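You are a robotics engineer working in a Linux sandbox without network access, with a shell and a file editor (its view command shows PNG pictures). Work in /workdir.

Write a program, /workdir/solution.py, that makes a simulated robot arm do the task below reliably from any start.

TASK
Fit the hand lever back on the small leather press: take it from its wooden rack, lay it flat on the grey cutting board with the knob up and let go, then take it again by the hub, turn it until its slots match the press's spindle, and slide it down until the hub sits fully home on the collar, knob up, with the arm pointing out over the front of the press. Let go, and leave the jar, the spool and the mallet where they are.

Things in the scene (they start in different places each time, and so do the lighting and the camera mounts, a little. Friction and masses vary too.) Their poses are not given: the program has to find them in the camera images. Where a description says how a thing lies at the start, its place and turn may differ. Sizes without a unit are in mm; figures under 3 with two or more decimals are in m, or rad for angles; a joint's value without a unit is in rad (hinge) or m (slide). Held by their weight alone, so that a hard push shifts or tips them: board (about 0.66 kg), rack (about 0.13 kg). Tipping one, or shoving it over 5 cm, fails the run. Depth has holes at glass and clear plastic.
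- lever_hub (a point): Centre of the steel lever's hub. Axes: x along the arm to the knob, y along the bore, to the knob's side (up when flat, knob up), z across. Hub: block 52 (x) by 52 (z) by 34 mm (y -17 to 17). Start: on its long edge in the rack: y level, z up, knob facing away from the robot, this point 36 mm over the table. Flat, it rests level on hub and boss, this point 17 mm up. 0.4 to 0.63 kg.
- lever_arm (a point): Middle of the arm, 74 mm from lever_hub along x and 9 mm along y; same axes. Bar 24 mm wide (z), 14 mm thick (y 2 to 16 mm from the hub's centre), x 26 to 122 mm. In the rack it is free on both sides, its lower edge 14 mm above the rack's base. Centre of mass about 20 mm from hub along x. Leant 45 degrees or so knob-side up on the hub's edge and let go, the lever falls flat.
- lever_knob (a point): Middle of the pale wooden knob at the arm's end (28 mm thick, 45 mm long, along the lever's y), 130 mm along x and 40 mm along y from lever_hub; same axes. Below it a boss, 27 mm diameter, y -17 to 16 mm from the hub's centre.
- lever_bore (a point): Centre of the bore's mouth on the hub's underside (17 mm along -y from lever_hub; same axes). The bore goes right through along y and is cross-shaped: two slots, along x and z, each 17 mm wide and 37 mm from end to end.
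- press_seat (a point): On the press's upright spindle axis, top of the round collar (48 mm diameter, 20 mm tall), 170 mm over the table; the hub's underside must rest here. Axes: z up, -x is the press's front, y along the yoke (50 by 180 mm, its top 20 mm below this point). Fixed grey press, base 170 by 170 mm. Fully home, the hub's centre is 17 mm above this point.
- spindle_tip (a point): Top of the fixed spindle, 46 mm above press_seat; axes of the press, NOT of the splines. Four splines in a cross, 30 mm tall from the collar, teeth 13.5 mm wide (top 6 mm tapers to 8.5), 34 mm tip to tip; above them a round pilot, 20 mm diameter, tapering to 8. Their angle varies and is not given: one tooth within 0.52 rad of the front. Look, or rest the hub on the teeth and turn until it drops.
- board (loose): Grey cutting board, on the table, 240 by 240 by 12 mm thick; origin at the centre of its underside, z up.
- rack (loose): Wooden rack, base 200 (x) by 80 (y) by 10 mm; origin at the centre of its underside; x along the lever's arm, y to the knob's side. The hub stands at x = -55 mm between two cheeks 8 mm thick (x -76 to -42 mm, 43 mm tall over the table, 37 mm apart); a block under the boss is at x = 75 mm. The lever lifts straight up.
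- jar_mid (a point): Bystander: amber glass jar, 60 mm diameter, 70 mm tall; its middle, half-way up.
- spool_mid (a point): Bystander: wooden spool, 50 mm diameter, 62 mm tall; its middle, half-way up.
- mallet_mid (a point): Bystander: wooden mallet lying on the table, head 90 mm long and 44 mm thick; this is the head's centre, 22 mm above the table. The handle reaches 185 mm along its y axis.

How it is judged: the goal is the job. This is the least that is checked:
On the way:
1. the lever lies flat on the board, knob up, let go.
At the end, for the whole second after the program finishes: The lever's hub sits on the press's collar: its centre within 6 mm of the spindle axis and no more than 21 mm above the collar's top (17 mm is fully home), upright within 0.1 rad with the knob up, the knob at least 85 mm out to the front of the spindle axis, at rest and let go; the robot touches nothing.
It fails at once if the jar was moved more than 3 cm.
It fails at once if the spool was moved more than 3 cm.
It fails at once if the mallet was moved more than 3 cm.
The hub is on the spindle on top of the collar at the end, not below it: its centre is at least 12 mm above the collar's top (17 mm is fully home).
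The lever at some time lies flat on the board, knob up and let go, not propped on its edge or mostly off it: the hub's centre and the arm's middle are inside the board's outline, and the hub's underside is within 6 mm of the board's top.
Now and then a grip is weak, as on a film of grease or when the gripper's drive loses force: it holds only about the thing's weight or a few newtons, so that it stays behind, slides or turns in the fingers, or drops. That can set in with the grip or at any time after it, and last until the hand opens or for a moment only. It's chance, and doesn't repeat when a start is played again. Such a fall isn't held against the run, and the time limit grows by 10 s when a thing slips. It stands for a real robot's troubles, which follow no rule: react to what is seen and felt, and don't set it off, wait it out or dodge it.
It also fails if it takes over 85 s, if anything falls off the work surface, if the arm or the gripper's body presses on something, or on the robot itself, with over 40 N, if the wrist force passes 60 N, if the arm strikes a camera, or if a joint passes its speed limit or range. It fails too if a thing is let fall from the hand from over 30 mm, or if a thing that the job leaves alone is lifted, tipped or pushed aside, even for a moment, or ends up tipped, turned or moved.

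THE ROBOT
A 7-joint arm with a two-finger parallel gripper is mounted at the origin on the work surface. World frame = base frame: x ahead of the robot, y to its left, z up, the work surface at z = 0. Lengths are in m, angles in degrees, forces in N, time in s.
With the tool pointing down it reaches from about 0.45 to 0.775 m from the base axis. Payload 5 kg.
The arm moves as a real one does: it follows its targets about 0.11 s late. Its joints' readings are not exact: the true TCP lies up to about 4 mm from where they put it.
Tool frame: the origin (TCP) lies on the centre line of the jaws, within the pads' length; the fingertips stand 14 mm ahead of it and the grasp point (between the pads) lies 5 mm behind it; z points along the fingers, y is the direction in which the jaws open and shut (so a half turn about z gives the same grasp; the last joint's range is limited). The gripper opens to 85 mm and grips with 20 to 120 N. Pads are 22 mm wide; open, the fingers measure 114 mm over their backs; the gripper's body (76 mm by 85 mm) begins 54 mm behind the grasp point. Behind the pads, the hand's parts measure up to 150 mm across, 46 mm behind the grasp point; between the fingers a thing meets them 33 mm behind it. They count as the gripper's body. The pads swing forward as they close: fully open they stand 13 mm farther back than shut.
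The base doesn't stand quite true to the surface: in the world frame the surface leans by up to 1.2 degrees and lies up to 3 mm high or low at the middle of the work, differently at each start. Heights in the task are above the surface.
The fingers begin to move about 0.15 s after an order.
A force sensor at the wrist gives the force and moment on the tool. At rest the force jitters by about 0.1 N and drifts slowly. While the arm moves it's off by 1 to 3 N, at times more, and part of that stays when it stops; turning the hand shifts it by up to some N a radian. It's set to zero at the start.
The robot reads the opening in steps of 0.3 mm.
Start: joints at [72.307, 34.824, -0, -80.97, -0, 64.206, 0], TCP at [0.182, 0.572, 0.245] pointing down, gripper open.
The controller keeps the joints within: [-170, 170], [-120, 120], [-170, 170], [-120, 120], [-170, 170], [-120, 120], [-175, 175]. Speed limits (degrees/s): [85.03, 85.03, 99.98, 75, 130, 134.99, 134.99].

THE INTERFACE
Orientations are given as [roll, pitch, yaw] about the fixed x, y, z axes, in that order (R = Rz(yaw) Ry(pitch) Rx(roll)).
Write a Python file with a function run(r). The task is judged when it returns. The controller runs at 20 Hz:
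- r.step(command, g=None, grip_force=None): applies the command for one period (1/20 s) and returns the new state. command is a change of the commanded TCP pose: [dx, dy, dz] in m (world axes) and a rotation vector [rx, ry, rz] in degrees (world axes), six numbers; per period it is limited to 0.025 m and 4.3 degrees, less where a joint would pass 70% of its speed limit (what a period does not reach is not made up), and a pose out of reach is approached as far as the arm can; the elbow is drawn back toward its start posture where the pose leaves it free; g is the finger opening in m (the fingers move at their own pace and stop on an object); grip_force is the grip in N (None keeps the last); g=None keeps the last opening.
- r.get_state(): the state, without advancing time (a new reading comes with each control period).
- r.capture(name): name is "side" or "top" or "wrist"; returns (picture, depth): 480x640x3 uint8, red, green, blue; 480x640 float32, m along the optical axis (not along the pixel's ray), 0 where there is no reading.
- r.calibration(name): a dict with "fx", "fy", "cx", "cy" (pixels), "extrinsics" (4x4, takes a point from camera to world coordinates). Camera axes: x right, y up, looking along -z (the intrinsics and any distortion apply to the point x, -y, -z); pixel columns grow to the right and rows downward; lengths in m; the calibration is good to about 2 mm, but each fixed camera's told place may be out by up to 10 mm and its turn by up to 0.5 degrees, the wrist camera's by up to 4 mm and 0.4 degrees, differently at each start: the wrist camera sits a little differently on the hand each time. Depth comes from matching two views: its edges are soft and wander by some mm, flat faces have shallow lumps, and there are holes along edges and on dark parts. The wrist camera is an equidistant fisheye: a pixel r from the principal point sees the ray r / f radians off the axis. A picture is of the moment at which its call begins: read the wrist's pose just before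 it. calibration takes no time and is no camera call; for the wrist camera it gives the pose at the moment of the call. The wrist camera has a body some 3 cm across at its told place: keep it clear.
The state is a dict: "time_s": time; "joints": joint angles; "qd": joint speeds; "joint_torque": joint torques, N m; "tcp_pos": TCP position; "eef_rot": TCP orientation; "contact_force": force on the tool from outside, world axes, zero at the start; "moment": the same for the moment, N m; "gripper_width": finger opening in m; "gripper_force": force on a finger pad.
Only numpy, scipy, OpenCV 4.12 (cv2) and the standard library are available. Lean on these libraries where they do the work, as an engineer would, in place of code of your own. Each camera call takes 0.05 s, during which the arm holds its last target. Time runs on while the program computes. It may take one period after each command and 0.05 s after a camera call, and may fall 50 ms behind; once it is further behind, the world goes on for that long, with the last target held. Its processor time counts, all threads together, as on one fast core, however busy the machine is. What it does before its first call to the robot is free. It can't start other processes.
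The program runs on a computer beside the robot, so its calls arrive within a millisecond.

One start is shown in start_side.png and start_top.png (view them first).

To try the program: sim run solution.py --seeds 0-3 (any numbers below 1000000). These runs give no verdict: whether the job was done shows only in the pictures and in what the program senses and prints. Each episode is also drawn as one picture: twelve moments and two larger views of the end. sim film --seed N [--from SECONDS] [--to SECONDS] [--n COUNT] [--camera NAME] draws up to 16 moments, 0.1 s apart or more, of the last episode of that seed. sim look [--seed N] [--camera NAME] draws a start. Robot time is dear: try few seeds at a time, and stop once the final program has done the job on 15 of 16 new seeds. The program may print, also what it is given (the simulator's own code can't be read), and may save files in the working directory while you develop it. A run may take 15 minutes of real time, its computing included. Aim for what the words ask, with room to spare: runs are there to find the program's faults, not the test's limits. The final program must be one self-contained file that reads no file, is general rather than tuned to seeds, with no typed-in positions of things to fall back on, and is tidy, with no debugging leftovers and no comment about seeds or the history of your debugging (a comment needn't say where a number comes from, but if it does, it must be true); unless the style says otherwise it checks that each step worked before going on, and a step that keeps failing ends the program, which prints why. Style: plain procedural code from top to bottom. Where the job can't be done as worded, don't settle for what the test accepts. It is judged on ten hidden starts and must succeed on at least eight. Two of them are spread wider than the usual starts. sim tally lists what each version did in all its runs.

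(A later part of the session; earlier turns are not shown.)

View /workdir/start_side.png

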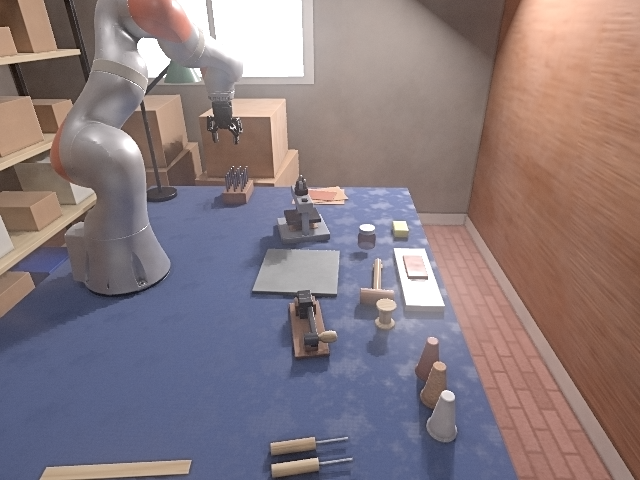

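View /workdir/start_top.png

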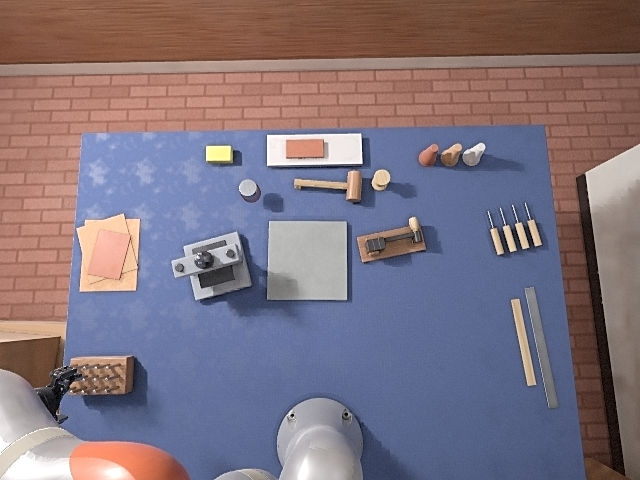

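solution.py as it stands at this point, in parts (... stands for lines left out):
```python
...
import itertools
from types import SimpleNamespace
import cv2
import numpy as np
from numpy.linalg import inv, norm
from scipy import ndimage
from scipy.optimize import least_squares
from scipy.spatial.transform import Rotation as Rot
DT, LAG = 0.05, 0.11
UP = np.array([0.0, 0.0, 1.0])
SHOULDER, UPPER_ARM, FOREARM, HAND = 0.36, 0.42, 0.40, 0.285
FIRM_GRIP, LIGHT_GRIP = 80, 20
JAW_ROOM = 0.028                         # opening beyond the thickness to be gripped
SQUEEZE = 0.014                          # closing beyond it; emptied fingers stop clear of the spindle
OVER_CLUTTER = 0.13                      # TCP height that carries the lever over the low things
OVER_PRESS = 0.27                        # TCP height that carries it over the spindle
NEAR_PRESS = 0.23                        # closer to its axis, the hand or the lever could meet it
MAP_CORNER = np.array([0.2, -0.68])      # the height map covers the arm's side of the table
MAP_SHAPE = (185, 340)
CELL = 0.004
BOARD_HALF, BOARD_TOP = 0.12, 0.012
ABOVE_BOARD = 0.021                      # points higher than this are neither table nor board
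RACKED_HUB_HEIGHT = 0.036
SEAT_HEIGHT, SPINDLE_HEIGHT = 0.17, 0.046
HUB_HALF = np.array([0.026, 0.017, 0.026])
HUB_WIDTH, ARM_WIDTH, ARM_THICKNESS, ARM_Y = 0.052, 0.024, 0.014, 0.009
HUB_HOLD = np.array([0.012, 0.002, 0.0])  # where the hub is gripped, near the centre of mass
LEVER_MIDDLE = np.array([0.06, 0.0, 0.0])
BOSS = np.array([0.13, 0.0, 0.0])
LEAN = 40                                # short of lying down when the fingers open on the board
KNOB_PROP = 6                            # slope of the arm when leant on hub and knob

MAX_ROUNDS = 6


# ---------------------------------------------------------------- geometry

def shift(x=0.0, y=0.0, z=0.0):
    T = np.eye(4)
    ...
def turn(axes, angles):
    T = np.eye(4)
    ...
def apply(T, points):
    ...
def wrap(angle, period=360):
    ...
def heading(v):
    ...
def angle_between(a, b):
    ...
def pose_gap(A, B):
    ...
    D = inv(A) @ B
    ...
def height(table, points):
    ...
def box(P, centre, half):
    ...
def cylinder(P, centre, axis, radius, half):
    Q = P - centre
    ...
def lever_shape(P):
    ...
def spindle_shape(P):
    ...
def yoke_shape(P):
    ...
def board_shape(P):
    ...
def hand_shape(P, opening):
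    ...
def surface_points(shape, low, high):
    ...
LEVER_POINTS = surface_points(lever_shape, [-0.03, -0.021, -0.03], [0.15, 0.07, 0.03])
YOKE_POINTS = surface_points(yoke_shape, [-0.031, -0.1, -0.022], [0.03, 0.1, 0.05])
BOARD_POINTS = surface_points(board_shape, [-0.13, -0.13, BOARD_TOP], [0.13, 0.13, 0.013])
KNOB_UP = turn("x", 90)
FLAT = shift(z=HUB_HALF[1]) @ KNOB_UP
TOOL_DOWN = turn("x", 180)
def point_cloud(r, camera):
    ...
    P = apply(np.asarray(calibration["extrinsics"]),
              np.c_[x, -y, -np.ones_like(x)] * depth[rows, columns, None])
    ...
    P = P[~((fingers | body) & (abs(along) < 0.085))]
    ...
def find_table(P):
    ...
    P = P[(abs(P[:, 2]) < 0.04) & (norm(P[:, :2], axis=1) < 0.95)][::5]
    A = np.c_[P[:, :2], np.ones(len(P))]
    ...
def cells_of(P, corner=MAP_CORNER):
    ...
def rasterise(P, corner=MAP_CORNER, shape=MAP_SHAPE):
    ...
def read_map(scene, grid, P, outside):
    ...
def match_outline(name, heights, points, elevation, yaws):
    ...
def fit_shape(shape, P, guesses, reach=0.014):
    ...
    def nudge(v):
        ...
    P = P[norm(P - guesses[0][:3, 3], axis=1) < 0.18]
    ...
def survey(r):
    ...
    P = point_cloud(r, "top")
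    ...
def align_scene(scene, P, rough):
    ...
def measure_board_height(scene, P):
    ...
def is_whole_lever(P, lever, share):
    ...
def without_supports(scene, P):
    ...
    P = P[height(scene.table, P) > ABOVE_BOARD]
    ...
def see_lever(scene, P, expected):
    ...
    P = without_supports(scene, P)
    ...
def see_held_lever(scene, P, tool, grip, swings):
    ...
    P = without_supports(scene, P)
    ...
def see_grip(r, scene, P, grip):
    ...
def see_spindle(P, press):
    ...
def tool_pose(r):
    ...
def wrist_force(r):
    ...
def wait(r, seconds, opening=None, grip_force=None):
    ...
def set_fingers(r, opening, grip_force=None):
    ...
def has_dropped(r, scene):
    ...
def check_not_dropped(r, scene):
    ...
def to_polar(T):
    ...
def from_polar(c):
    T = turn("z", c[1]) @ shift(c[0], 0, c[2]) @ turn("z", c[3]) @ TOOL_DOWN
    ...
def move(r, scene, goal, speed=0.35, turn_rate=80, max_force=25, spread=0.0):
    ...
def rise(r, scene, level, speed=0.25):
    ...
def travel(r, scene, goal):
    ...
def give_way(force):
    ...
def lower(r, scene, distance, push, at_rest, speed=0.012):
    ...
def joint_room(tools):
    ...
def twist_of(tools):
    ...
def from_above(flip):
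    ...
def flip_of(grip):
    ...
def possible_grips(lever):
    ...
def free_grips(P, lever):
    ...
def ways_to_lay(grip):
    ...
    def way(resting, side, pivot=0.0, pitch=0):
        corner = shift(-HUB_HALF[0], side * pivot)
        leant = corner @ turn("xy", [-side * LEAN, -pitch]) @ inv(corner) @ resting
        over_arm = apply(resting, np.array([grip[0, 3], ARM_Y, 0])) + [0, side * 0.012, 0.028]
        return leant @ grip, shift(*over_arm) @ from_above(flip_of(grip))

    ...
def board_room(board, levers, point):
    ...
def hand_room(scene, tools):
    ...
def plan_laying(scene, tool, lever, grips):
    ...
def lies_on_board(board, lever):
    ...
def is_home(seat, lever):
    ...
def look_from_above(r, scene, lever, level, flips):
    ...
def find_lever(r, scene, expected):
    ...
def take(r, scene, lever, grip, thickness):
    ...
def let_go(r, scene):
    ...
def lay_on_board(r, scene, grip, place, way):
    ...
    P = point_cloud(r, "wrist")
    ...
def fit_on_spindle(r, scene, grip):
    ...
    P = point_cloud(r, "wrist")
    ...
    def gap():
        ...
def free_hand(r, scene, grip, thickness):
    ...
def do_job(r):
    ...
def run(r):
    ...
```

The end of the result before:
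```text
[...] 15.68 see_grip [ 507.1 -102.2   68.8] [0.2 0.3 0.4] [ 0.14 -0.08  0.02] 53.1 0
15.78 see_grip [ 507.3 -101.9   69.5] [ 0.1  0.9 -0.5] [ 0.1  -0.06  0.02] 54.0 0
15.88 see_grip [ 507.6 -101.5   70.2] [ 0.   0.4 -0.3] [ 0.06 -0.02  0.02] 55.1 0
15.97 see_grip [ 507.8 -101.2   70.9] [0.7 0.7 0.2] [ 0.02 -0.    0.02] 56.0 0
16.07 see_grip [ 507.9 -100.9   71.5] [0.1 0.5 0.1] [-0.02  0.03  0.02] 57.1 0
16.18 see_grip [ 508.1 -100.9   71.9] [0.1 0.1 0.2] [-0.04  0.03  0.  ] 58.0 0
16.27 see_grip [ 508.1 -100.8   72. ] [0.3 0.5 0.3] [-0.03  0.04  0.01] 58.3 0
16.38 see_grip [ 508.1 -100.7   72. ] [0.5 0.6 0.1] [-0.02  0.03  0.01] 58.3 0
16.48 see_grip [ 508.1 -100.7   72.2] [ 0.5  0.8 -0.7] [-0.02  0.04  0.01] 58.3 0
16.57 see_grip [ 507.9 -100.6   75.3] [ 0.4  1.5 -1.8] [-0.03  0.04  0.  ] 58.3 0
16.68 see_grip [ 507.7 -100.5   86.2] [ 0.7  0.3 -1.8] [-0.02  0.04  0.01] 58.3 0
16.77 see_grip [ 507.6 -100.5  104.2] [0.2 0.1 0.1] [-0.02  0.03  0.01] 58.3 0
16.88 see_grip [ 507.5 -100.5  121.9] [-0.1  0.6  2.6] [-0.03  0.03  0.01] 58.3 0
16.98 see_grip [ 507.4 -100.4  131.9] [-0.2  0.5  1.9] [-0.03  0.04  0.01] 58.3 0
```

```bash
cd /workdir; for o in 0.045 0.07; do sed "s/side \* 0.012, 0.028/side * $o, 0.028/; s/MAX_ROUNDS = 6/MAX_ROUNDS = 1/" solution.py | cat - wrap.py > devs.py; echo == $o; for s in 9 12; do sim run devs.py --seeds $s | grep -e peaks -e plan_lay -e see_lever -e Recov | sed 2d; done; done
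```

```text
== 0.045
  peaks (forces smoothed over 0.04 s; joint_speed as a share of its limit): {'wrist_N': 6.95, 'joint_speed': 0.44}
    3.9 plan_laying [45.0, 9.0, 3.0, 180.0, 0.0, 180.0] 0.014 [523.3, -149.6, 16.9, 0.8, -0.2, 141.0] 0
    18.9 see_lever [510.6, -167.4, 34.4, 90.8, 0.0, 159.1]
  peaks (forces smoothed over 0.04 s; joint_speed as a share of its limit): {'wrist_N': 5.65, 'joint_speed': 0.39}
    3.4 plan_laying [45.0, 9.0, 3.0, 180.0, 0.0, 180.0] 0.014 [554.4, -100.5, 17.8, -0.3, 1.0, 147.0] 0
    18.0 see_lever [543.4, -118.5, 36.5, 90.2, 1.2, 163.9]
== 0.07
  peaks (forces smoothed over 0.04 s; joint_speed as a share of its limit): {'wrist_N': 6.94, 'joint_speed': 0.44}
    3.8 plan_laying [45.0, 9.0, 3.0, 180.0, 0.0, 180.0] 0.014 [523.1, -149.6, 17.0, 0.8, -0.2, 141.0] 0
    18.8 see_lever [508.2, -173.2, 34.5, 90.8, 0.1, 165.2]
  peaks (forces smoothed over 0.04 s; joint_speed as a share of its limit): {'wrist_N': 5.61, 'joint_speed': 0.4}
    3.5 plan_laying [45.0, 9.0, 3.0, 180.0, 0.0, 180.0] 0.014 [560.4, -75.9, 17.8, -0.1, 1.0, 157.0] 0
    18.0 see_lever [551.6, -102.3, 36.5, 90.4, 1.2, 179.3]
```

```bash
cd /workdir; sed -i 's/ + \[0, side \* 0.012, 0.028\]/ + 0.028 * UP/' solution.py; sed "s/MAX_ROUNDS = 6/MAX_ROUNDS = 1/" solution.py | cat - wrap.py > devs.py; for s in 9 12; do sim run devs.py --seeds $s | grep -e peaks -e plan_lay -e see_lever -e Recov | sed 2d; done; sed -n 1,345p solution.py
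```

```bash
cd /workdir; sed -n '346,$p' solution.py
```

```text
  peaks (forces smoothed over 0.04 s; joint_speed as a share of its limit): {'wrist_N': 6.95, 'joint_speed': 0.44}
    3.8 plan_laying [45.0, 9.0, 3.0, 180.0, 0.0, 180.0] 0.014 [522.9, -149.6, 16.9, 0.8, -0.2, 141.0] 0
    18.6 see_lever [513.4, -161.9, 34.4, 91.1, 0.3, 153.5]
  peaks (forces smoothed over 0.04 s; joint_speed as a share of its limit): {'wrist_N': 5.67, 'joint_speed': 0.4}
    3.6 plan_laying [45.0, 9.0, 3.0, 180.0, 0.0, 180.0] 0.014 [553.9, -115.1, 17.9, -0.3, 1.0, 147.0] 0
    18.1 see_lever [544.8, -128.8, 36.8, 90.2, 1.5, 159.0]
"""Fit the hand lever back on the leather press.

The lever is taken from the rack by its arm, leant on the cutting board and eased
down flat, taken again by the hub and slid onto the spindle. The top camera gives
the layout; the wrist camera gives the exact poses, by fitting shapes to depth.
Poses are 4x4 matrices, lengths are in metres and angles in degrees.
"""
import itertools
from types import SimpleNamespace

import cv2
import numpy as np
from numpy.linalg import inv, norm
from scipy import ndimage
from scipy.optimize import least_squares
from scipy.spatial.transform import Rotation as Rot

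DT, LAG = 0.05, 0.11
UP = np.array([0.0, 0.0, 1.0])

SHOULDER, UPPER_ARM, FOREARM, HAND = 0.36, 0.42, 0.40, 0.285
FIRM_GRIP, LIGHT_GRIP = 80, 20
JAW_ROOM = 0.028                         # opening beyond the thickness to be gripped
SQUEEZE = 0.014                          # closing beyond it; emptied fingers stop clear of the spindle
OVER_CLUTTER = 0.13                      # TCP height that carries the lever over the low things
OVER_PRESS = 0.27                        # TCP height that carries it over the spindle
NEAR_PRESS = 0.23                        # closer to its axis, the hand or the lever could meet it

MAP_CORNER = np.array([0.2, -0.68])      # the height map covers the arm's side of the table
MAP_SHAPE = (185, 340)
CELL = 0.004

BOARD_HALF, BOARD_TOP = 0.12, 0.012
ABOVE_BOARD = 0.021                      # points higher than this are neither table nor board
RACKED_HUB_HEIGHT = 0.036
SEAT_HEIGHT, SPINDLE_HEIGHT = 0.17, 0.046
HUB_HALF = np.array([0.026, 0.017, 0.026])
HUB_WIDTH, ARM_WIDTH, ARM_THICKNESS, ARM_Y = 0.052, 0.024, 0.014, 0.009
HUB_HOLD = np.array([0.012, 0.002, 0.0])  # where the hub is gripped, near the centre of mass
LEVER_MIDDLE = np.array([0.06, 0.0, 0.0])
BOSS = np.array([0.13, 0.0, 0.0])
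LEAN = 40                                # short of lying down when the fingers open on the board
KNOB_PROP = 6                            # slope of the arm when leant on hub and knob

MAX_ROUNDS = 6


# ---------------------------------------------------------------- geometry

def shift(x=0.0, y=0.0, z=0.0):
    T = np.eye(4)
    T[:3, 3] = x, y, z
    return T


def turn(axes, angles):
    T = np.eye(4)
    T[:3, :3] = Rot.from_euler(axes, angles, degrees=True).as_matrix()
    return T


def apply(T, points):
    return points @ T[:3, :3].T + T[:3, 3]


def wrap(angle, period=360):
    return (angle + period / 2) % period - period / 2


def heading(v):
    return np.degrees(np.arctan2(v[..., 1], v[..., 0]))


def angle_between(a, b):
    return np.degrees(np.arccos(np.clip(a @ b, -1, 1)))


def pose_gap(A, B):
    """Distance and angle between two poses."""
    D = inv(A) @ B
    return norm(D[:3, 3]), np.degrees(Rot.from_matrix(D[:3, :3]).magnitude())


def height(table, points):
    return (points - table[:3, 3]) @ table[:3, 2]


# ---------------------------------------------------------------- shapes, as signed distances

def box(P, centre, half):
    q = abs(P - centre) - half
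    return norm(np.maximum(q, 0), axis=1) + np.minimum(q.max(axis=1), 0)


def cylinder(P, centre, axis, radius, half):
    Q = P - centre
    return box(np.c_[norm(np.delete(Q, axis, 1), axis=1), Q[:, axis]], 0, [radius, half])


def lever_shape(P):
    bore = np.minimum(box(P, 0, [0.0185, 1, 0.0085]), box(P, 0, [0.0085, 1, 0.0185]))
    return np.min([np.maximum(box(P, 0, HUB_HALF), -bore),
                   box(P, [0.074, 0.009, 0], [0.048, 0.007, 0.012]),
                   cylinder(P, BOSS, 1, 0.0135, 0.0165),
                   cylinder(P, BOSS + [0, 0.04, 0], 1, 0.008, 0.0165) - 0.006], axis=0)


def spindle_shape(P):
    """Collar, splines and pilot; origin on the seat, x along a tooth."""
    tooth_taper = np.interp(P[:, 2], [0.024, 0.030], [0, 0.0025])[:, None]
    pilot_taper = np.interp(P[:, 2], [0.036, SPINDLE_HEIGHT], [0, 0.006])
    folded = np.c_[np.sort(abs(P[:, :2]), axis=1), P[:, 2]] + tooth_taper * [1, 0, 0]
    profile = np.c_[norm(P[:, :2], axis=1) + pilot_taper, P[:, 2]]
    return np.min([cylinder(P, [0, 0, -0.01], 2, 0.024, 0.01),
                   box(folded, [0, 0, 0.015], [0.00675, 0.017, 0.015]),
                   box(profile, [0, 0.023], [0.01, 0.023])], axis=0)


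def yoke_shape(P):
    """The yoke with its spindle; origin on the seat, axes of the press."""
    return np.minimum(box(P, [0, 0, -0.03], [0.025, 0.09, 0.01]), spindle_shape(P))


def board_shape(P):
    return box(P, [0, 0, BOARD_TOP / 2], [BOARD_HALF, BOARD_HALF, BOARD_TOP / 2])


def hand_shape(P, opening):
    """The room swept by fingers, body, camera and wrist as the tool advances to its pose."""
    parts = [(0, 0, 0.014, 0.012, opening / 2 + 0.015), (0, 0, -0.035, 0.02, 0.075),
             (0, 0, -0.055, 0.04, 0.045), (0.08, 0.017, -0.105, 0.025, 0.025),
             (0, 0, -0.14, 0.07, 0.07)]
    return np.min([box(P, [x, y, front - 0.2], [half_x, half_y, 0.2])
                   for x, y, front, half_x, half_y in parts], axis=0)


def surface_points(shape, low, high):
    grid = np.mgrid[tuple(slice(a, b, 0.002) for a, b in zip(low, high))].reshape(3, -1).T
    return grid[abs(shape(grid) + 0.0006) < 0.0011]


LEVER_POINTS = surface_points(lever_shape, [-0.03, -0.021, -0.03], [0.15, 0.07, 0.03])
YOKE_POINTS = surface_points(yoke_shape, [-0.031, -0.1, -0.022], [0.03, 0.1, 0.05])
BOARD_POINTS = surface_points(board_shape, [-0.13, -0.13, BOARD_TOP], [0.13, 0.13, 0.013])
KNOB_UP = turn("x", 90)
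FLAT = shift(z=HUB_HALF[1]) @ KNOB_UP
TOOL_DOWN = turn("x", 180)


# ---------------------------------------------------------------- seeing

def point_cloud(r, camera):
    """World points seen by a camera, thinned to an even spacing, without the hand's own."""
    calibration, tool = r.calibration(camera), tool_pose(r)
    opening = r.get_state()["gripper_width"]
    depth = r.capture(camera)[1]
    stride = 2 if camera == "wrist" else 1
    rows, columns = stride * np.array(np.nonzero(depth[::stride, ::stride]))
    x = (columns - calibration["cx"]) / calibration["fx"]
    y = (rows - calibration["cy"]) / calibration["fy"]
    if camera == "wrist":
        off_axis = np.hypot(x, y) + 1e-9
        x, y = np.array([x, y]) * np.tan(off_axis) / off_axis
    P = apply(np.asarray(calibration["extrinsics"]),
              np.c_[x, -y, -np.ones_like(x)] * depth[rows, columns, None])
    across, along, ahead = apply(inv(tool), P).T
    fingers = (abs(across) < 0.022) & (abs(along) > opening / 2 - 0.004) & (ahead < 0.025)
    body = (abs(across) < 0.045) & (ahead < -0.028)
    P = P[~((fingers | body) & (abs(along) < 0.085))]
    voxel = np.round(P / 0.0015).astype(np.int64) @ [1 << 32, 1 << 16, 1]
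    return P[np.unique(voxel, return_index=True)[1]]


def find_table(P):
    """The work surface as a frame at the robot's base, z along its normal."""
    P = P[(abs(P[:, 2]) < 0.04) & (norm(P[:, :2], axis=1) < 0.95)][::5]
    A = np.c_[P[:, :2], np.ones(len(P))]
    plane = np.array([0, 0, np.median(P[:, 2])])
    for band in (0.02, 0.01, 0.006, 0.004, 0.003, 0.003):
        close = abs(A @ plane - P[:, 2]) < band
        plane = np.linalg.lstsq(A[close], P[close, 2], rcond=None)[0]
    return shift(z=plane[2]) @ turn("xy", np.degrees([plane[1], -plane[0]]))


def cells_of(P, corner=MAP_CORNER):
    return np.round((P[:, :2] - corner) / CELL).astype(int)


def rasterise(P, corner=MAP_CORNER, shape=MAP_SHAPE):
    """The highest point in each cell; -1 where there is none."""
    cell = cells_of(P, corner)
    inside = ((cell >= 0) & (cell < shape)).all(axis=1)
    heights = np.full(shape, -1, np.float32)
    np.maximum.at(heights, tuple(cell[inside].T), P[inside, 2].astype(np.float32))
    return heights


def read_map(scene, grid, P, outside):
    return ndimage.map_coordinates(grid, cells_of(apply(inv(scene.table), P)).T, order=0, cval=outside)


def match_outline(name, heights, points, elevation, yaws):
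    """Slide and turn a shape over a height map; returns its best pose in the table's frame.

    The misfit is the share of the shape's relief that the map leaves unexplained.
    """
    middle = np.r_[(points.min(axis=0) + points.max(axis=0))[:2] / 2, -elevation]
    reach = int(norm((points - middle)[:, :2], axis=1).max() / CELL) + 6
    matches = []
    for yaw in yaws:
        turned = turn("z", yaw) @ shift(*-middle)
        relief = rasterise(apply(turned, points), -reach * CELL, (2 * reach + 1,) * 2)
        weight = cv2.dilate(np.float32(relief > -1), np.ones((9, 9)))
        weight /= weight.sum()
        relief = np.maximum(relief, 0)
        relief -= (weight * relief).sum()
        variance = cv2.filter2D(heights ** 2, -1, weight) - cv2.filter2D(heights, -1, weight) ** 2
        covariance = cv2.filter2D(heights, -1, weight * relief)
        misfit = 1 + (variance - 2 * covariance) / (weight * relief ** 2).sum()
        cell = np.unravel_index(misfit.argmin(), misfit.shape)
        matches.append((misfit[cell], shift(*(MAP_CORNER + CELL * np.array(cell))) @ turned))
    misfit, pose = min(matches, key=lambda match: match[0])
    if misfit > 0.7:
        raise RuntimeError(f"the top camera does not show the {name}")
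    return pose


def fit_shape(shape, P, guesses, reach=0.014):
    """Fit a shape to the points within reach of each guess: the best (points on it, pose)."""
    def nudge(v):
        return shift(*v[:3]) @ turn("xyz", 1000 * v[3:])

    P = P[norm(P - guesses[0][:3, 3], axis=1) < 0.18]
    fits = []
    for pose in guesses:
        for band in (reach, 0.006, 0.003):
            local = apply(inv(pose), P)
            local = local[shape(local) < band]
            if len(local) < 50:
                break
            local = local[::len(local) // 800 + 1]
            step = least_squares(lambda v: shape(apply(nudge(v), local)), np.zeros(6), loss="soft_l1",
                                 f_scale=band / 6, x_scale=0.005, ftol=1e-3, max_nfev=15).x
            pose = pose @ inv(nudge(step))
        fits.append((np.sum(abs(shape(apply(inv(pose), P))) < 0.0015), pose))
    return max(fits, key=lambda fit: fit[0])


def survey(r):
    """The layout as the top camera shows it: (scene, rough pose of the lever)."""
    P = point_cloud(r, "top")
    table = find_table(P)
    heights = rasterise(apply(inv(table), P[height(table, P) < OVER_PRESS]))
    heights = np.maximum(np.where(heights > -1, heights, ndimage.grey_closing(heights, 3)), 0)
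    slab = np.float32(BOARD_TOP * (abs(cv2.medianBlur(heights, 5) - 0.013) < 0.007))
    board = match_outline("board", slab, BOARD_POINTS, 0, range(-45, 45, 3))
    press = match_outline("press", heights * (heights > 0.11), YOKE_POINTS, SEAT_HEIGHT, range(-90, 90, 3))
    lever = match_outline("lever", heights, LEVER_POINTS, RACKED_HUB_HEIGHT, range(0, 360, 10))
    open_space = CELL * ndimage.distance_transform_edt(cv2.medianBlur(heights, 3) < 0.025)
    heights[ndimage.maximum_filter(rasterise(apply(lever, LEVER_POINTS)), 13) > -1] = 0
    scene = SimpleNamespace(table=table, board=table @ board, press=table @ press, seat=None,
                            clutter=ndimage.maximum_filter(heights, 5), open_space=open_space, held_thickness=0)
    return scene, table @ lever


def align_scene(scene, P, rough):
    """Correct the top camera's errors by the wrist camera's view of the table and the lever."""
    table = find_table(P)
    middle = apply(rough, LEVER_MIDDLE)
    lift = shift(z=height(scene.table, middle) - height(table, middle))
    raised = P[height(table, P) > ABOVE_BOARD]
    guesses = [lift @ rough @ shift(y=aside) for aside in (0, -0.015, 0.015)]
    lever = fit_shape(lever_shape, raised, guesses, 0.02)[1]
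    if not is_whole_lever(raised, lever, 0.6):
        raise RuntimeError("the wrist camera does not show the lever in its rack")
    correction = shift(*(apply(lever, LEVER_MIDDLE) - middle)[:2]) @ lift
    scene.table, scene.board, scene.press = correction @ [scene.table, scene.board, scene.press]
    return lever


def measure_board_height(scene, P):
    local = apply(inv(scene.board), P) - BOARD_TOP * UP
    top = local[(abs(local) < [0.1, 0.1, 0.012]).all(axis=1), 2]
    if len(top) > 1000:
        scene.board = scene.board @ shift(z=np.median(top))


def is_whole_lever(P, lever, share):
    """Whether points cover this share of the upper side of the hub, the arm and the knob's end."""
    seen = rasterise(P[abs(lever_shape(apply(inv(lever), P))) < 0.0025])
    model = apply(lever, LEVER_POINTS)
    covered = ndimage.maximum_filter(seen, 3) > rasterise(model) - 0.004
    part = np.digitize(LEVER_POINTS[:, 0], [0.03, 0.11])
    footprints = [rasterise(model[part == k]) > -1 for k in range(3)]
    return all(covered[cells].sum() > share * cells.sum() for cells in footprints)


def without_supports(scene, P):
    """The points that are not table, board or spindle."""
    P = P[height(scene.table, P) > ABOVE_BOARD]
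    return P if scene.seat is None else P[spindle_shape(apply(inv(scene.seat), P)) > 0.002]


def see_lever(scene, P, expected):
    """The lever's pose: where it is expected, or else wherever something new lies. None if unseen."""
    P = without_supports(scene, P)
    lever = fit_shape(lever_shape, P, [expected])[1]
    if is_whole_lever(P, lever, 0.8):
        return lever
    local = apply(inv(scene.table), P)
    is_new = local[:, 2] > 0.006 + read_map(scene, scene.clutter, P, np.inf)
    blobs = ndimage.label(ndimage.maximum_filter(rasterise(local[is_new]), 3) > -1)[0]
    blob_of = blobs[tuple(cells_of(local[is_new]).T)]
    for label in np.argsort(-np.bincount(blob_of))[:2]:
        blob = P[is_new][blob_of == label]
        if len(blob) < 300:
            break
        centre = blob.mean(axis=0)
        axis = np.linalg.svd(blob - centre, full_matrices=False)[2][0]
        centre += axis * np.percentile((blob - centre) @ axis, [2, 98]).mean()
        guesses = [shift(*centre - 0.01 * UP) @ turn("ZYX", [heading(x), angle_between(x, UP) - 90, roll])
                   @ shift(*-LEVER_MIDDLE) @ shift(y=-0.012)
                   for x in (axis, -axis) for roll in range(0, 360, 60)]
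        lever = fit_shape(lever_shape, blob[::len(blob) // 400 + 1], guesses, 0.04)[1]
        lever = fit_shape(lever_shape, P, [lever], 0.006)[1]
        if is_whole_lever(P, lever, 0.5):
            return lever
    return None


def see_held_lever(scene, P, tool, grip, swings):
    """The pose of the lever in the hand, which may have sagged or swung. None if unclear."""
    P = without_supports(scene, P)
    guesses = [tool @ shift(z=sag) @ turn("y", swing) @ inv(grip) for sag in (0, 0.015) for swing in swings]
    count, lever = fit_shape(lever_shape, P, guesses)
    nearby = np.sum(lever_shape(apply(inv(lever), P)) < 0.012)
    return lever if count > max(500, 0.65 * nearby) else None


def see_grip(r, scene, P, grip):
    """The grip as the camera sees it; fails if it is no longer close to `grip`."""
    tool = tool_pose(r)
    lever = see_held_lever(scene, P, tool, grip, [0])
    if lever is None:
        raise RuntimeError("the lever is not where it should be in the hand")
```

```text
    seen = inv(lever) @ tool
    slid, swung = pose_gap(grip, seen)
    if slid > 0.009 or swung > 8:
        raise RuntimeError(f"the lever moved in the fingers ({1000 * slid:.0f} mm, {swung:.0f} degrees)")
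    return seen


def see_spindle(P, press):
    """The seat's pose, with x along the tooth nearest to the press's front."""
    local = apply(inv(press), P)
    local = local[(norm(local[:, :2], axis=1) < 0.036) & (abs(local[:, 2] - 0.02) < 0.035)]
    upper = local[local[:, 2] > 0.018]
    if len(upper) < 100:
        raise RuntimeError("the spindle is not in view")
    axis = np.median(upper[:, :2], axis=0)
    spokes = (upper[:, :2] - axis) @ [1, 1j]
    spokes = spokes[(abs(spokes) > 0.012) & (abs(spokes) < 0.02)]
    tooth = np.angle(np.sum(spokes ** 4), deg=True) / 4
    guesses = [press @ shift(*axis) @ turn("z", tooth + offset) for offset in (0, -30, 30)]
    count, seat = fit_shape(spindle_shape, apply(press, local), guesses)
    if count < 400 or angle_between(seat[:3, 2], press[:3, 2]) > 6:
        raise RuntimeError("the spindle's splines cannot be made out")
    seat = inv(press) @ seat
    centre = apply(seat, 0.015 * UP) - 0.015 * UP
    return press @ shift(*centre) @ turn("z", 180 + wrap(heading(seat[:3, 0]), 90))


# ---------------------------------------------------------------- moving

def tool_pose(r):
    state = r.get_state()
    return shift(*state["tcp_pos"]) @ turn("xyz", state["eef_rot"])


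def wrist_force(r):
    return np.array(r.get_state()["contact_force"])


def wait(r, seconds, opening=None, grip_force=None):
    for _ in range(round(seconds / DT)):
        r.step(np.zeros(6), opening, grip_force)


def set_fingers(r, opening, grip_force=None):
    """Move the fingers until they stop; returns their opening."""
    wait(r, 0.25, opening, grip_force)
    for _ in range(20):
        before = r.get_state()["gripper_width"]
        wait(r, 0.1)
        if abs(r.get_state()["gripper_width"] - before) < 0.0005:
            break
    return r.get_state()["gripper_width"]


def has_dropped(r, scene):
    return r.get_state()["gripper_width"] < scene.held_thickness - SQUEEZE / 2


def check_not_dropped(r, scene):
    if has_dropped(r, scene):
        raise RuntimeError("the lever slipped out of the fingers")


def to_polar(T):
    """Radius, bearing, height, twist and lean: straight lines in these suit the arm's joints."""
    lean = Rot.align_vectors([T[:3, 2]], [-UP])[0]
    bearing = heading(T[:3, 3])
    twist = wrap(heading(lean.inv().apply(T[:3, 0])) - bearing)
    return np.r_[norm(T[:2, 3]), bearing, T[2, 3], twist, lean.as_rotvec(degrees=True)]


def from_polar(c):
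    T = turn("z", c[1]) @ shift(c[0], 0, c[2]) @ turn("z", c[3]) @ TOOL_DOWN
    T[:3, :3] = Rot.from_rotvec(c[4:], degrees=True).as_matrix() @ T[:3, :3]
    return T


def move(r, scene, goal, speed=0.35, turn_rate=80, max_force=25, spread=0.0):
    """Go smoothly to a tool pose, opening by `spread`; fails on a bump or on losing the lever."""
    at_rest, opening = wrist_force(r), r.get_state()["gripper_width"]
    for _ in range(3):
        last = tool_pose(r)
        start, end = to_polar(last), to_polar(goal)
        span = end - start
        length = norm([span[0], np.radians(span[1]) * max(start[0], end[0]), span[2]])
        angle = norm([max(abs(span[3]), abs(span[3] + span[1])), *1.5 * span[4:]])
        pace = np.convolve(np.ones(int(max(length / speed, angle / turn_rate) / DT) + 1), np.hanning(9)[1:-1])
        for share in np.cumsum(pace) / pace.sum():
            T = from_polar(start + share * span)
            spin = Rot.from_matrix(T[:3, :3] @ last[:3, :3].T).as_rotvec(degrees=True)
            r.step(np.r_[T[:3, 3] - last[:3, 3], spin], opening + share * spread if spread else None)
            last = T
            force = wrist_force(r)
            if norm(force - at_rest) > max_force and norm(force) > norm(at_rest):
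                r.step(np.r_[1.5 * (tool_pose(r) - last)[:3, 3], 0, 0, 0])
                wait(r, 0.3)
                raise RuntimeError("the hand bumped into something")
            check_not_dropped(r, scene)
        wait(r, 0.2)
        distance, angle = pose_gap(tool_pose(r), goal)
        if distance < 0.002 and angle < 1:
            return
    raise RuntimeError("the arm cannot reach its goal")


def rise(r, scene, level, speed=0.25):
    """Go straight up, if the TCP is lower than this over the table."""
    tool = tool_pose(r)
    climb = level - height(scene.table, tool[:3, 3])
    if climb > 0.005:
        move(r, scene, shift(*climb * scene.table[:3, 2]) @ tool, speed)


def travel(r, scene, goal):
    """Go to a tool pose, over the top of the press if the way leads close by it."""
    way = np.array([from_polar(c)[:2, 3] for c in np.linspace(to_polar(tool_pose(r)), to_polar(goal), 15)])
    if norm(way - scene.press[:2, 3], axis=1).min() < NEAR_PRESS:
        rise(r, scene, OVER_PRESS)
        climb = OVER_PRESS - height(scene.table, goal[:3, 3])
        if climb > 0.015:
            move(r, scene, shift(z=climb) @ goal, 0.45)
    move(r, scene, goal)


def give_way(force):
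    """One period's step to relieve a force on the hand."""
    return force / max(norm(force), 1) * np.clip(0.00002 * (norm(force) - 2.5), 0, 0.0005)


def lower(r, scene, distance, push, at_rest, speed=0.012):
    """Feel the way down, giving way sideways; True if stopped by a force of `push`."""
    up = scene.table[:3, 2]
    for _ in range(int(np.ceil(distance / (speed * DT)))):
        force = wrist_force(r) - at_rest
        if force @ up > push:
            r.step(np.r_[up * speed * LAG, 0, 0, 0])
            return True
        r.step(np.r_[give_way(force - (force @ up) * up) - up * speed * DT, 0, 0, 0])
        check_not_dropped(r, scene)
    return False


# ---------------------------------------------------------------- planning

def joint_room(tools):
    """Degrees left to the nearest joint limit or singularity, elbow up, for a stack of poses."""
    wrist = tools[:, :3, 3] - HAND * tools[:, :3, 2] - SHOULDER * UP
    cosine = (norm(wrist, axis=1) ** 2 - UPPER_ARM ** 2 - FOREARM ** 2) / (2 * UPPER_ARM * FOREARM)
    elbow = np.arccos(np.clip(cosine, -1, 1))
    pitch = (np.arctan2(norm(wrist[:, :2], axis=1), wrist[:, 2])
             + np.arctan2(UPPER_ARM * np.sin(elbow), FOREARM + UPPER_ARM * np.cos(elbow)))
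    forearm = Rot.from_euler("ZY", np.c_[heading(wrist), np.degrees(pitch)], degrees=True)
    _, bend, roll = (forearm.inv() * Rot.from_matrix(tools[:, :3, :3])).as_euler("ZYZ", degrees=True).T
    elbow = np.degrees(elbow)
    return np.min([2 * (120 - elbow), elbow - 15, 120 - bend, bend - 10,
                   175 - abs(wrap(roll - 180))], axis=0)


def twist_of(tools):
    return wrap(heading(tools[..., :3, 0]) - heading(tools[..., :3, 3]))


# A grip is the tool's pose in the lever's frame. Unflipped, the wrist camera is at the hub's
# end, from where it can see the spindle; flipped by 180 degrees, it is at the knob's end.

def from_above(flip):
    return turn("z", 180 + flip) @ TOOL_DOWN


def flip_of(grip):
    return 180 if grip[0, 0] > 0 else 0


def possible_grips(lever):
    """(grip, thickness between the jaws) for a lever lying like this, best first."""
    roll = 90 * round(np.degrees(np.arctan2(lever[2, 1], lever[2, 2])) / 90)
    if roll == 90:
        holds = [(HUB_HOLD, HUB_WIDTH)] + [([x, ARM_Y, 0], ARM_WIDTH) for x in (0.045, 0.065, 0.09)]
    elif roll == -90:
        holds = [([x, ARM_Y - 0.005, 0], ARM_WIDTH) for x in (0.055, 0.075, 0.09)]
    else:
        holds = [([x, ARM_Y, 0.003 * np.sign(lever[2, 2])], ARM_THICKNESS) for x in (0.045, 0.065, 0.09)]
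    return [(shift(*spot) @ turn("x", -roll) @ shift(z=shallower) @ turn("y", slant) @ from_above(flip), size)
            for slant, (spot, size), shallower, flip
            in itertools.product((0, 25, -25), holds, (0, 0.005, 0.01), (0, 180))]


def free_grips(P, lever):
    """The possible grips that the arm reaches without the hand meeting anything."""
    around = apply(inv(lever), P[norm(P[:, :2] - lever[:2, 3], axis=1) < 0.25][::5])
    around = around[lever_shape(around) > 0.005]
    for grip, thickness in possible_grips(lever):
        tool = lever @ grip
        if joint_room(np.array([tool, tool @ shift(z=-0.06), shift(z=0.08) @ tool])).min() < 3:
            continue
        own = apply(inv(grip), LEVER_POINTS[::3])
        own = own[(abs(own[:, 1]) > thickness / 2 + 0.001) | (own[:, 2] < -0.035)]
        if np.sum(hand_shape(np.r_[own, apply(inv(grip), around)], thickness + JAW_ROOM) < 0) < 4:
            yield grip, thickness


def ways_to_lay(grip):
    """(tool when letting go, tool upright and clear again), from the board's top under the hub.

    A lever held knob up is set down flat. Otherwise it is leant on an edge of its hub, and settles
    a quarter turn on from how it was taken: from its edge to flat, or from knob down to its edge.
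    """
    def way(resting, side, pivot=0.0, pitch=0):
        corner = shift(-HUB_HALF[0], side * pivot)
        leant = corner @ turn("xy", [-side * LEAN, -pitch]) @ inv(corner) @ resting
        over_arm = apply(resting, np.array([grip[0, 3], ARM_Y, 0])) + 0.028 * UP
        return leant @ grip, shift(*over_arm) @ from_above(flip_of(grip))

    if abs(grip[1, 1]) > 0.7:
        return [way(FLAT, -np.sign(grip[2, 2]), HUB_HALF[2])]
    if grip[1, 2] < 0:
        return [way(FLAT, 0)]
    return [way(shift(z=HUB_HALF[2]) @ turn("x", 90 - 90 * side), side, HUB_HALF[1], KNOB_PROP)
            for side in (1, -1)]


def board_room(board, levers, point):
    """How far inside the board's outline a point of the lever lies."""
    return BOARD_HALF - abs((inv(board) @ levers @ np.r_[point, 1])[..., :2]).max(axis=-1)


def hand_room(scene, tools):
    """The tightest margin of each tool pose, scaled so that 0 is just enough and 1 is ample."""
    rooms = [joint_room(tools) / 20, joint_room(shift(z=0.08) @ tools) / 20, (175 - abs(twist_of(tools))) / 20]
    for knuckle in ([0, -0.075, -0.05, 1], [0, 0.075, -0.05, 1]):
        rooms.append((read_map(scene, scene.open_space, tools[:, :3] @ knuckle, 0) - 0.025) / 0.03)
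    for back in (0, HAND / 2, HAND):
        spot = tools[:, :2, 3] - back * tools[:, :2, 2]
        rooms.append((norm(spot - scene.press[:2, 3], axis=1) - 0.19) / 0.05)
    return np.min(rooms, axis=0)


def plan_laying(scene, tool, lever, grips):
    """The roomiest way to the board, with little turning of the wrist: (grip, thickness, place, way)."""
    if not grips:
        raise RuntimeError("the lever lies where the hand cannot take it")
    offsets = np.linspace(-0.06, 0.06, 9)
    spots = np.array([shift(x, y, BOARD_TOP) for x in offsets for y in offsets])
    turns = np.array([turn("z", yaw) @ shift(*-LEVER_MIDDLE) for yaw in range(0, 360, 10)])
    places = (scene.board @ spots[:, None] @ turns).reshape(-1, 4, 4)
    retaking = places @ FLAT @ shift(*HUB_HOLD) @ inv(KNOB_UP) @ from_above(0)
    room = np.min([(board_room(scene.board, places, np.zeros(3)) - 0.03) / 0.03,
                   (board_room(scene.board, places, BOSS) - 0.01) / 0.03,
                   (read_map(scene, scene.open_space, places[:, :3] @ np.r_[BOSS, 1], 0) - 0.02) / 0.03,
                   hand_room(scene, retaking)], axis=0)
    plans = []
    for grip, thickness in grips:
        for way, (release, upright) in enumerate(ways_to_lay(grip)):
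            twists = [twist_of(T) for T in (tool, lever @ grip, places @ upright, retaking)]
            turning = sum(abs(b - a) for a, b in itertools.pairwise(twists))
            score = np.min([room, hand_room(scene, places @ release), hand_room(scene, places @ upright)],
                           axis=0) - turning / 1000
            plans.append((score.max(), grip, thickness, places[score.argmax()], way))
    return max(plans, key=lambda plan: plan[0])[1:]


def lies_on_board(board, lever):
    return (angle_between(lever[:3, 1], board[:3, 2]) < 4
            and abs(height(board, lever[:3, 3]) - BOARD_TOP - HUB_HALF[1]) < 0.008
            and board_room(board, lever, np.zeros(3)) > 0.015 and board_room(board, lever, BOSS) > 0)


def is_home(seat, lever):
    hub = inv(seat) @ lever
    return (norm(hub[:2, 3]) < 0.006 and abs(hub[2, 3] - HUB_HALF[1]) < 0.0035
            and angle_between(hub[:3, 1], UP) < 4 and abs(heading(hub[:3, 0])) < 25)


# ---------------------------------------------------------------- the steps

def look_from_above(r, scene, lever, level, flips):
    """Bring the wrist camera over where the lever should be; returns what it sees."""
    over = shift(*apply(lever, LEVER_MIDDLE)[:2]) @ turn("z", heading(lever[:3, 0]))
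    twist = to_polar(tool_pose(r))[3]
    view = min((to_polar(over @ from_above(flip) @ shift(-0.035)) for flip in flips),
               key=lambda c: abs(c[3] - twist))
    view[0], view[3] = np.clip(view[0], 0.43, 0.72), np.clip(view[3], -160, 160)
    view = from_polar(view)
    if norm(view[:2, 3] - scene.press[:2, 3]) < 0.19:
        level = OVER_PRESS + 0.06
    wait(r, DT, 0.085)
    travel(r, scene, shift(z=level - height(scene.table, view[:3, 3])) @ view)
    return point_cloud(r, "wrist")


def find_lever(r, scene, expected):
    """Look for the lever, from higher up and from other sides if need be: (pose, points seen)."""
    for level, flips in ((0.15, [0, 180]), (0.3, [0, 180]), (0.3, [90]), (0.3, [-90])):
        P = look_from_above(r, scene, expected, level, flips)
        lever = see_lever(scene, P, expected)
        if lever is not None and norm((apply(lever, LEVER_MIDDLE) - apply(expected, LEVER_MIDDLE))[:2]) > 0.1:
            expected = lever
            P = look_from_above(r, scene, expected, 0.15, [0, 180])
            lever = see_lever(scene, P, expected)
        if lever is not None:
            measure_board_height(scene, P)
            return lever, P
    raise RuntimeError("the lever is nowhere to be seen")


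def take(r, scene, lever, grip, thickness):
    """Grip the lever and lift it; returns the grip as the camera then sees it."""
    tool = lever @ grip
    wait(r, DT, thickness + JAW_ROOM, LIGHT_GRIP)
    if norm((tool - tool_pose(r))[:2, 3]) > 0.11 or pose_gap(tool, tool_pose(r))[1] > 30:
        travel(r, scene, shift(z=0.06) @ tool @ shift(z=-0.05))
    travel(r, scene, tool @ shift(z=-0.05))
    move(r, scene, tool, 0.08, max_force=12)
    at_rest = wrist_force(r)
    for opening in thickness + np.linspace(0.012, -0.006, 14):
        r.step(np.r_[give_way(wrist_force(r) - at_rest), 0, 0, 0], opening)
    opening = set_fingers(r, thickness - SQUEEZE)
    if abs(opening - thickness) > 0.005:
        set_fingers(r, thickness + JAW_ROOM)
        raise RuntimeError(f"the fingers closed to {1000 * opening:.0f} mm, not {1000 * thickness:.0f}")
    scene.held_thickness = thickness
    # The pads swing forward as they tighten, so the hand has to give way upward.
    for grip_force in np.linspace(LIGHT_GRIP, FIRM_GRIP, 8):
        r.step(np.r_[give_way(wrist_force(r) - at_rest), 0, 0, 0], None, grip_force)
    wait(r, 0.1)
    rise(r, scene, max(OVER_CLUTTER, height(scene.table, tool[:3, 3]) + 0.07), 0.12)
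    return see_grip(r, scene, point_cloud(r, "wrist"), grip)


def let_go(r, scene):
    scene.held_thickness = 0
    set_fingers(r, min(r.get_state()["gripper_width"] + 0.024, 0.085), LIGHT_GRIP)


def lay_on_board(r, scene, grip, place, way):
    """Set the lever down. If leant, it slides down the lower finger as the hand rights itself."""
    travel(r, scene, place @ shift(z=0.075) @ ways_to_lay(grip)[way][0])
    P = point_cloud(r, "wrist")
    release, upright = ways_to_lay(see_grip(r, scene, P, grip))[way]
    measure_board_height(scene, P)
    place = place @ shift(z=BOARD_TOP - height(scene.board, place[:3, 3]))
    move(r, scene, place @ shift(z=0.014) @ release, 0.1, max_force=10)
    if not lower(r, scene, 0.025, 4, wrist_force(r)):
        raise RuntimeError("the board was not felt under the lever")
    let_go(r, scene)
    move(r, scene, place @ upright, 0.05, 35, spread=0.022)
    rise(r, scene, OVER_CLUTTER)


def fit_on_spindle(r, scene, grip):
    """Match the slots to the splines, lower the hub until it is felt on the collar, and let go."""
    rise(r, scene, OVER_PRESS)
    move(r, scene, scene.press @ shift(-0.065, 0, 0.09) @ turn("z", 180) @ KNOB_UP @ grip)
    P = point_cloud(r, "wrist")
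    grip = see_grip(r, scene, P, grip)
    seat = scene.seat = see_spindle(P, scene.press)
    up = seat[:3, 2]
    home = seat @ FLAT
    move(r, scene, shift(*(SPINDLE_HEIGHT + 0.014) * up) @ home @ grip, 0.15)
    grip = see_grip(r, scene, point_cloud(r, "wrist"), grip)
    move(r, scene, shift(*(SPINDLE_HEIGHT + 0.002) * up) @ home @ grip, 0.06)

    def gap():
        return height(seat, (tool_pose(r) @ inv(grip))[:3, 3]) - HUB_HALF[1]

    at_rest = wrist_force(r)
    for twist in (0, 10, -10, 20, -20):
        if twist:
            wait(r, 0.2)
            grip = see_grip(r, scene, point_cloud(r, "wrist"), grip)
            hub = tool_pose(r) @ inv(grip)
            hub[:3, :3] = (home @ turn("y", twist))[:3, :3]
            move(r, scene, shift(*0.004 * up) @ hub @ grip)
        if not lower(r, scene, gap() - 0.003, 12, at_rest):
            lower(r, scene, 0.008, 12, at_rest, 0.007)
        if gap() < 0.018:
            let_go(r, scene)
            rise(r, scene, OVER_PRESS + 0.02)
            return
    raise RuntimeError(f"the hub stuck {1000 * gap():.0f} mm above the collar")


def free_hand(r, scene, grip, thickness):
    """After a failure, put the lever on the board, however it hangs, and open the hand.

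    Returns where the lever was last held.
    """
    wait(r, 0.4)
    try:
        check_not_dropped(r, scene)
        tool = tool_pose(r)
        near_press = norm((tool - scene.press)[:2, 3]) < NEAR_PRESS
        rise(r, scene, OVER_PRESS + 0.07 if near_press else OVER_CLUTTER + 0.02)
        _, _, place, way = plan_laying(scene, tool, tool @ inv(grip), [(grip, thickness)])
        hang = 0.1 if thickness == HUB_WIDTH else 0.06
        travel(r, scene, place @ shift(z=hang) @ ways_to_lay(grip)[way][1])
        lever = see_held_lever(scene, point_cloud(r, "wrist"), tool_pose(r), grip, range(-60, 61, 20))
        if lever is not None:
            clearance = height(scene.board, apply(lever, LEVER_POINTS)).min() - BOARD_TOP
            move(r, scene, shift(z=0.02 - clearance) @ tool_pose(r), 0.1, max_force=10)
        at_rest = wrist_force(r)
        # Once the lever touches, a light grip lets it swivel level as the hand goes on down.
        for grip_force, speed, push in ((FIRM_GRIP, 0.014, 3), (LIGHT_GRIP, 0.018, 12)):
            wait(r, 0.3, None, grip_force)
            drop = height(scene.board, tool_pose(r)[:3, 3]) - BOARD_TOP - HUB_HALF[1]
            lower(r, scene, drop, push, at_rest, speed)
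    except RuntimeError:
        if not has_dropped(r, scene):
            raise
    last_held = tool_pose(r) @ inv(grip)
    let_go(r, scene)
    return last_held


def do_job(r):
    scene, rough = survey(r)
    grip, thickness, _, _ = plan_laying(scene, tool_pose(r), rough, possible_grips(rough)[:2])
    lever = align_scene(scene, look_from_above(r, scene, rough, 0.15, [flip_of(grip)]), rough)
    grips = [(grip, thickness)]
    has_lain_flat = False

    # Each round takes the lever once and ends by looking where it really is.
    for _ in range(MAX_ROUNDS):
        by_hub = [(grip, size) for grip, size in grips if size == HUB_WIDTH and not flip_of(grip)]
        to_press = has_lain_flat and by_hub
        if to_press:
            grip, thickness = by_hub[0]
        else:
            grip, thickness, place, way = plan_laying(scene, tool_pose(r), lever, grips)
        try:
            held = take(r, scene, lever, grip, thickness)
            if to_press:
                fit_on_spindle(r, scene, held)
                lever = scene.seat @ FLAT
            else:
                lay_on_board(r, scene, held, place, way)
                lever = place @ FLAT
        except RuntimeError as error:
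            print(f"Recovering: {error}.")
            if scene.held_thickness:
                lever = free_hand(r, scene, grip, thickness)
            rise(r, scene, OVER_CLUTTER)

        lever, P = find_lever(r, scene, lever)
        if scene.seat is not None and is_home(scene.seat, lever):
            return
        has_lain_flat = has_lain_flat or lies_on_board(scene.board, lever)
        grips = list(itertools.islice(free_grips(P, lever), 2))
    raise RuntimeError(f"the lever is still not on the press after {MAX_ROUNDS} rounds")


def run(r):
    try:
        do_job(r)
        print("Done: the lever is home on the press.")
    except RuntimeError as error:
        print(f"Stopped: {error}.")
```

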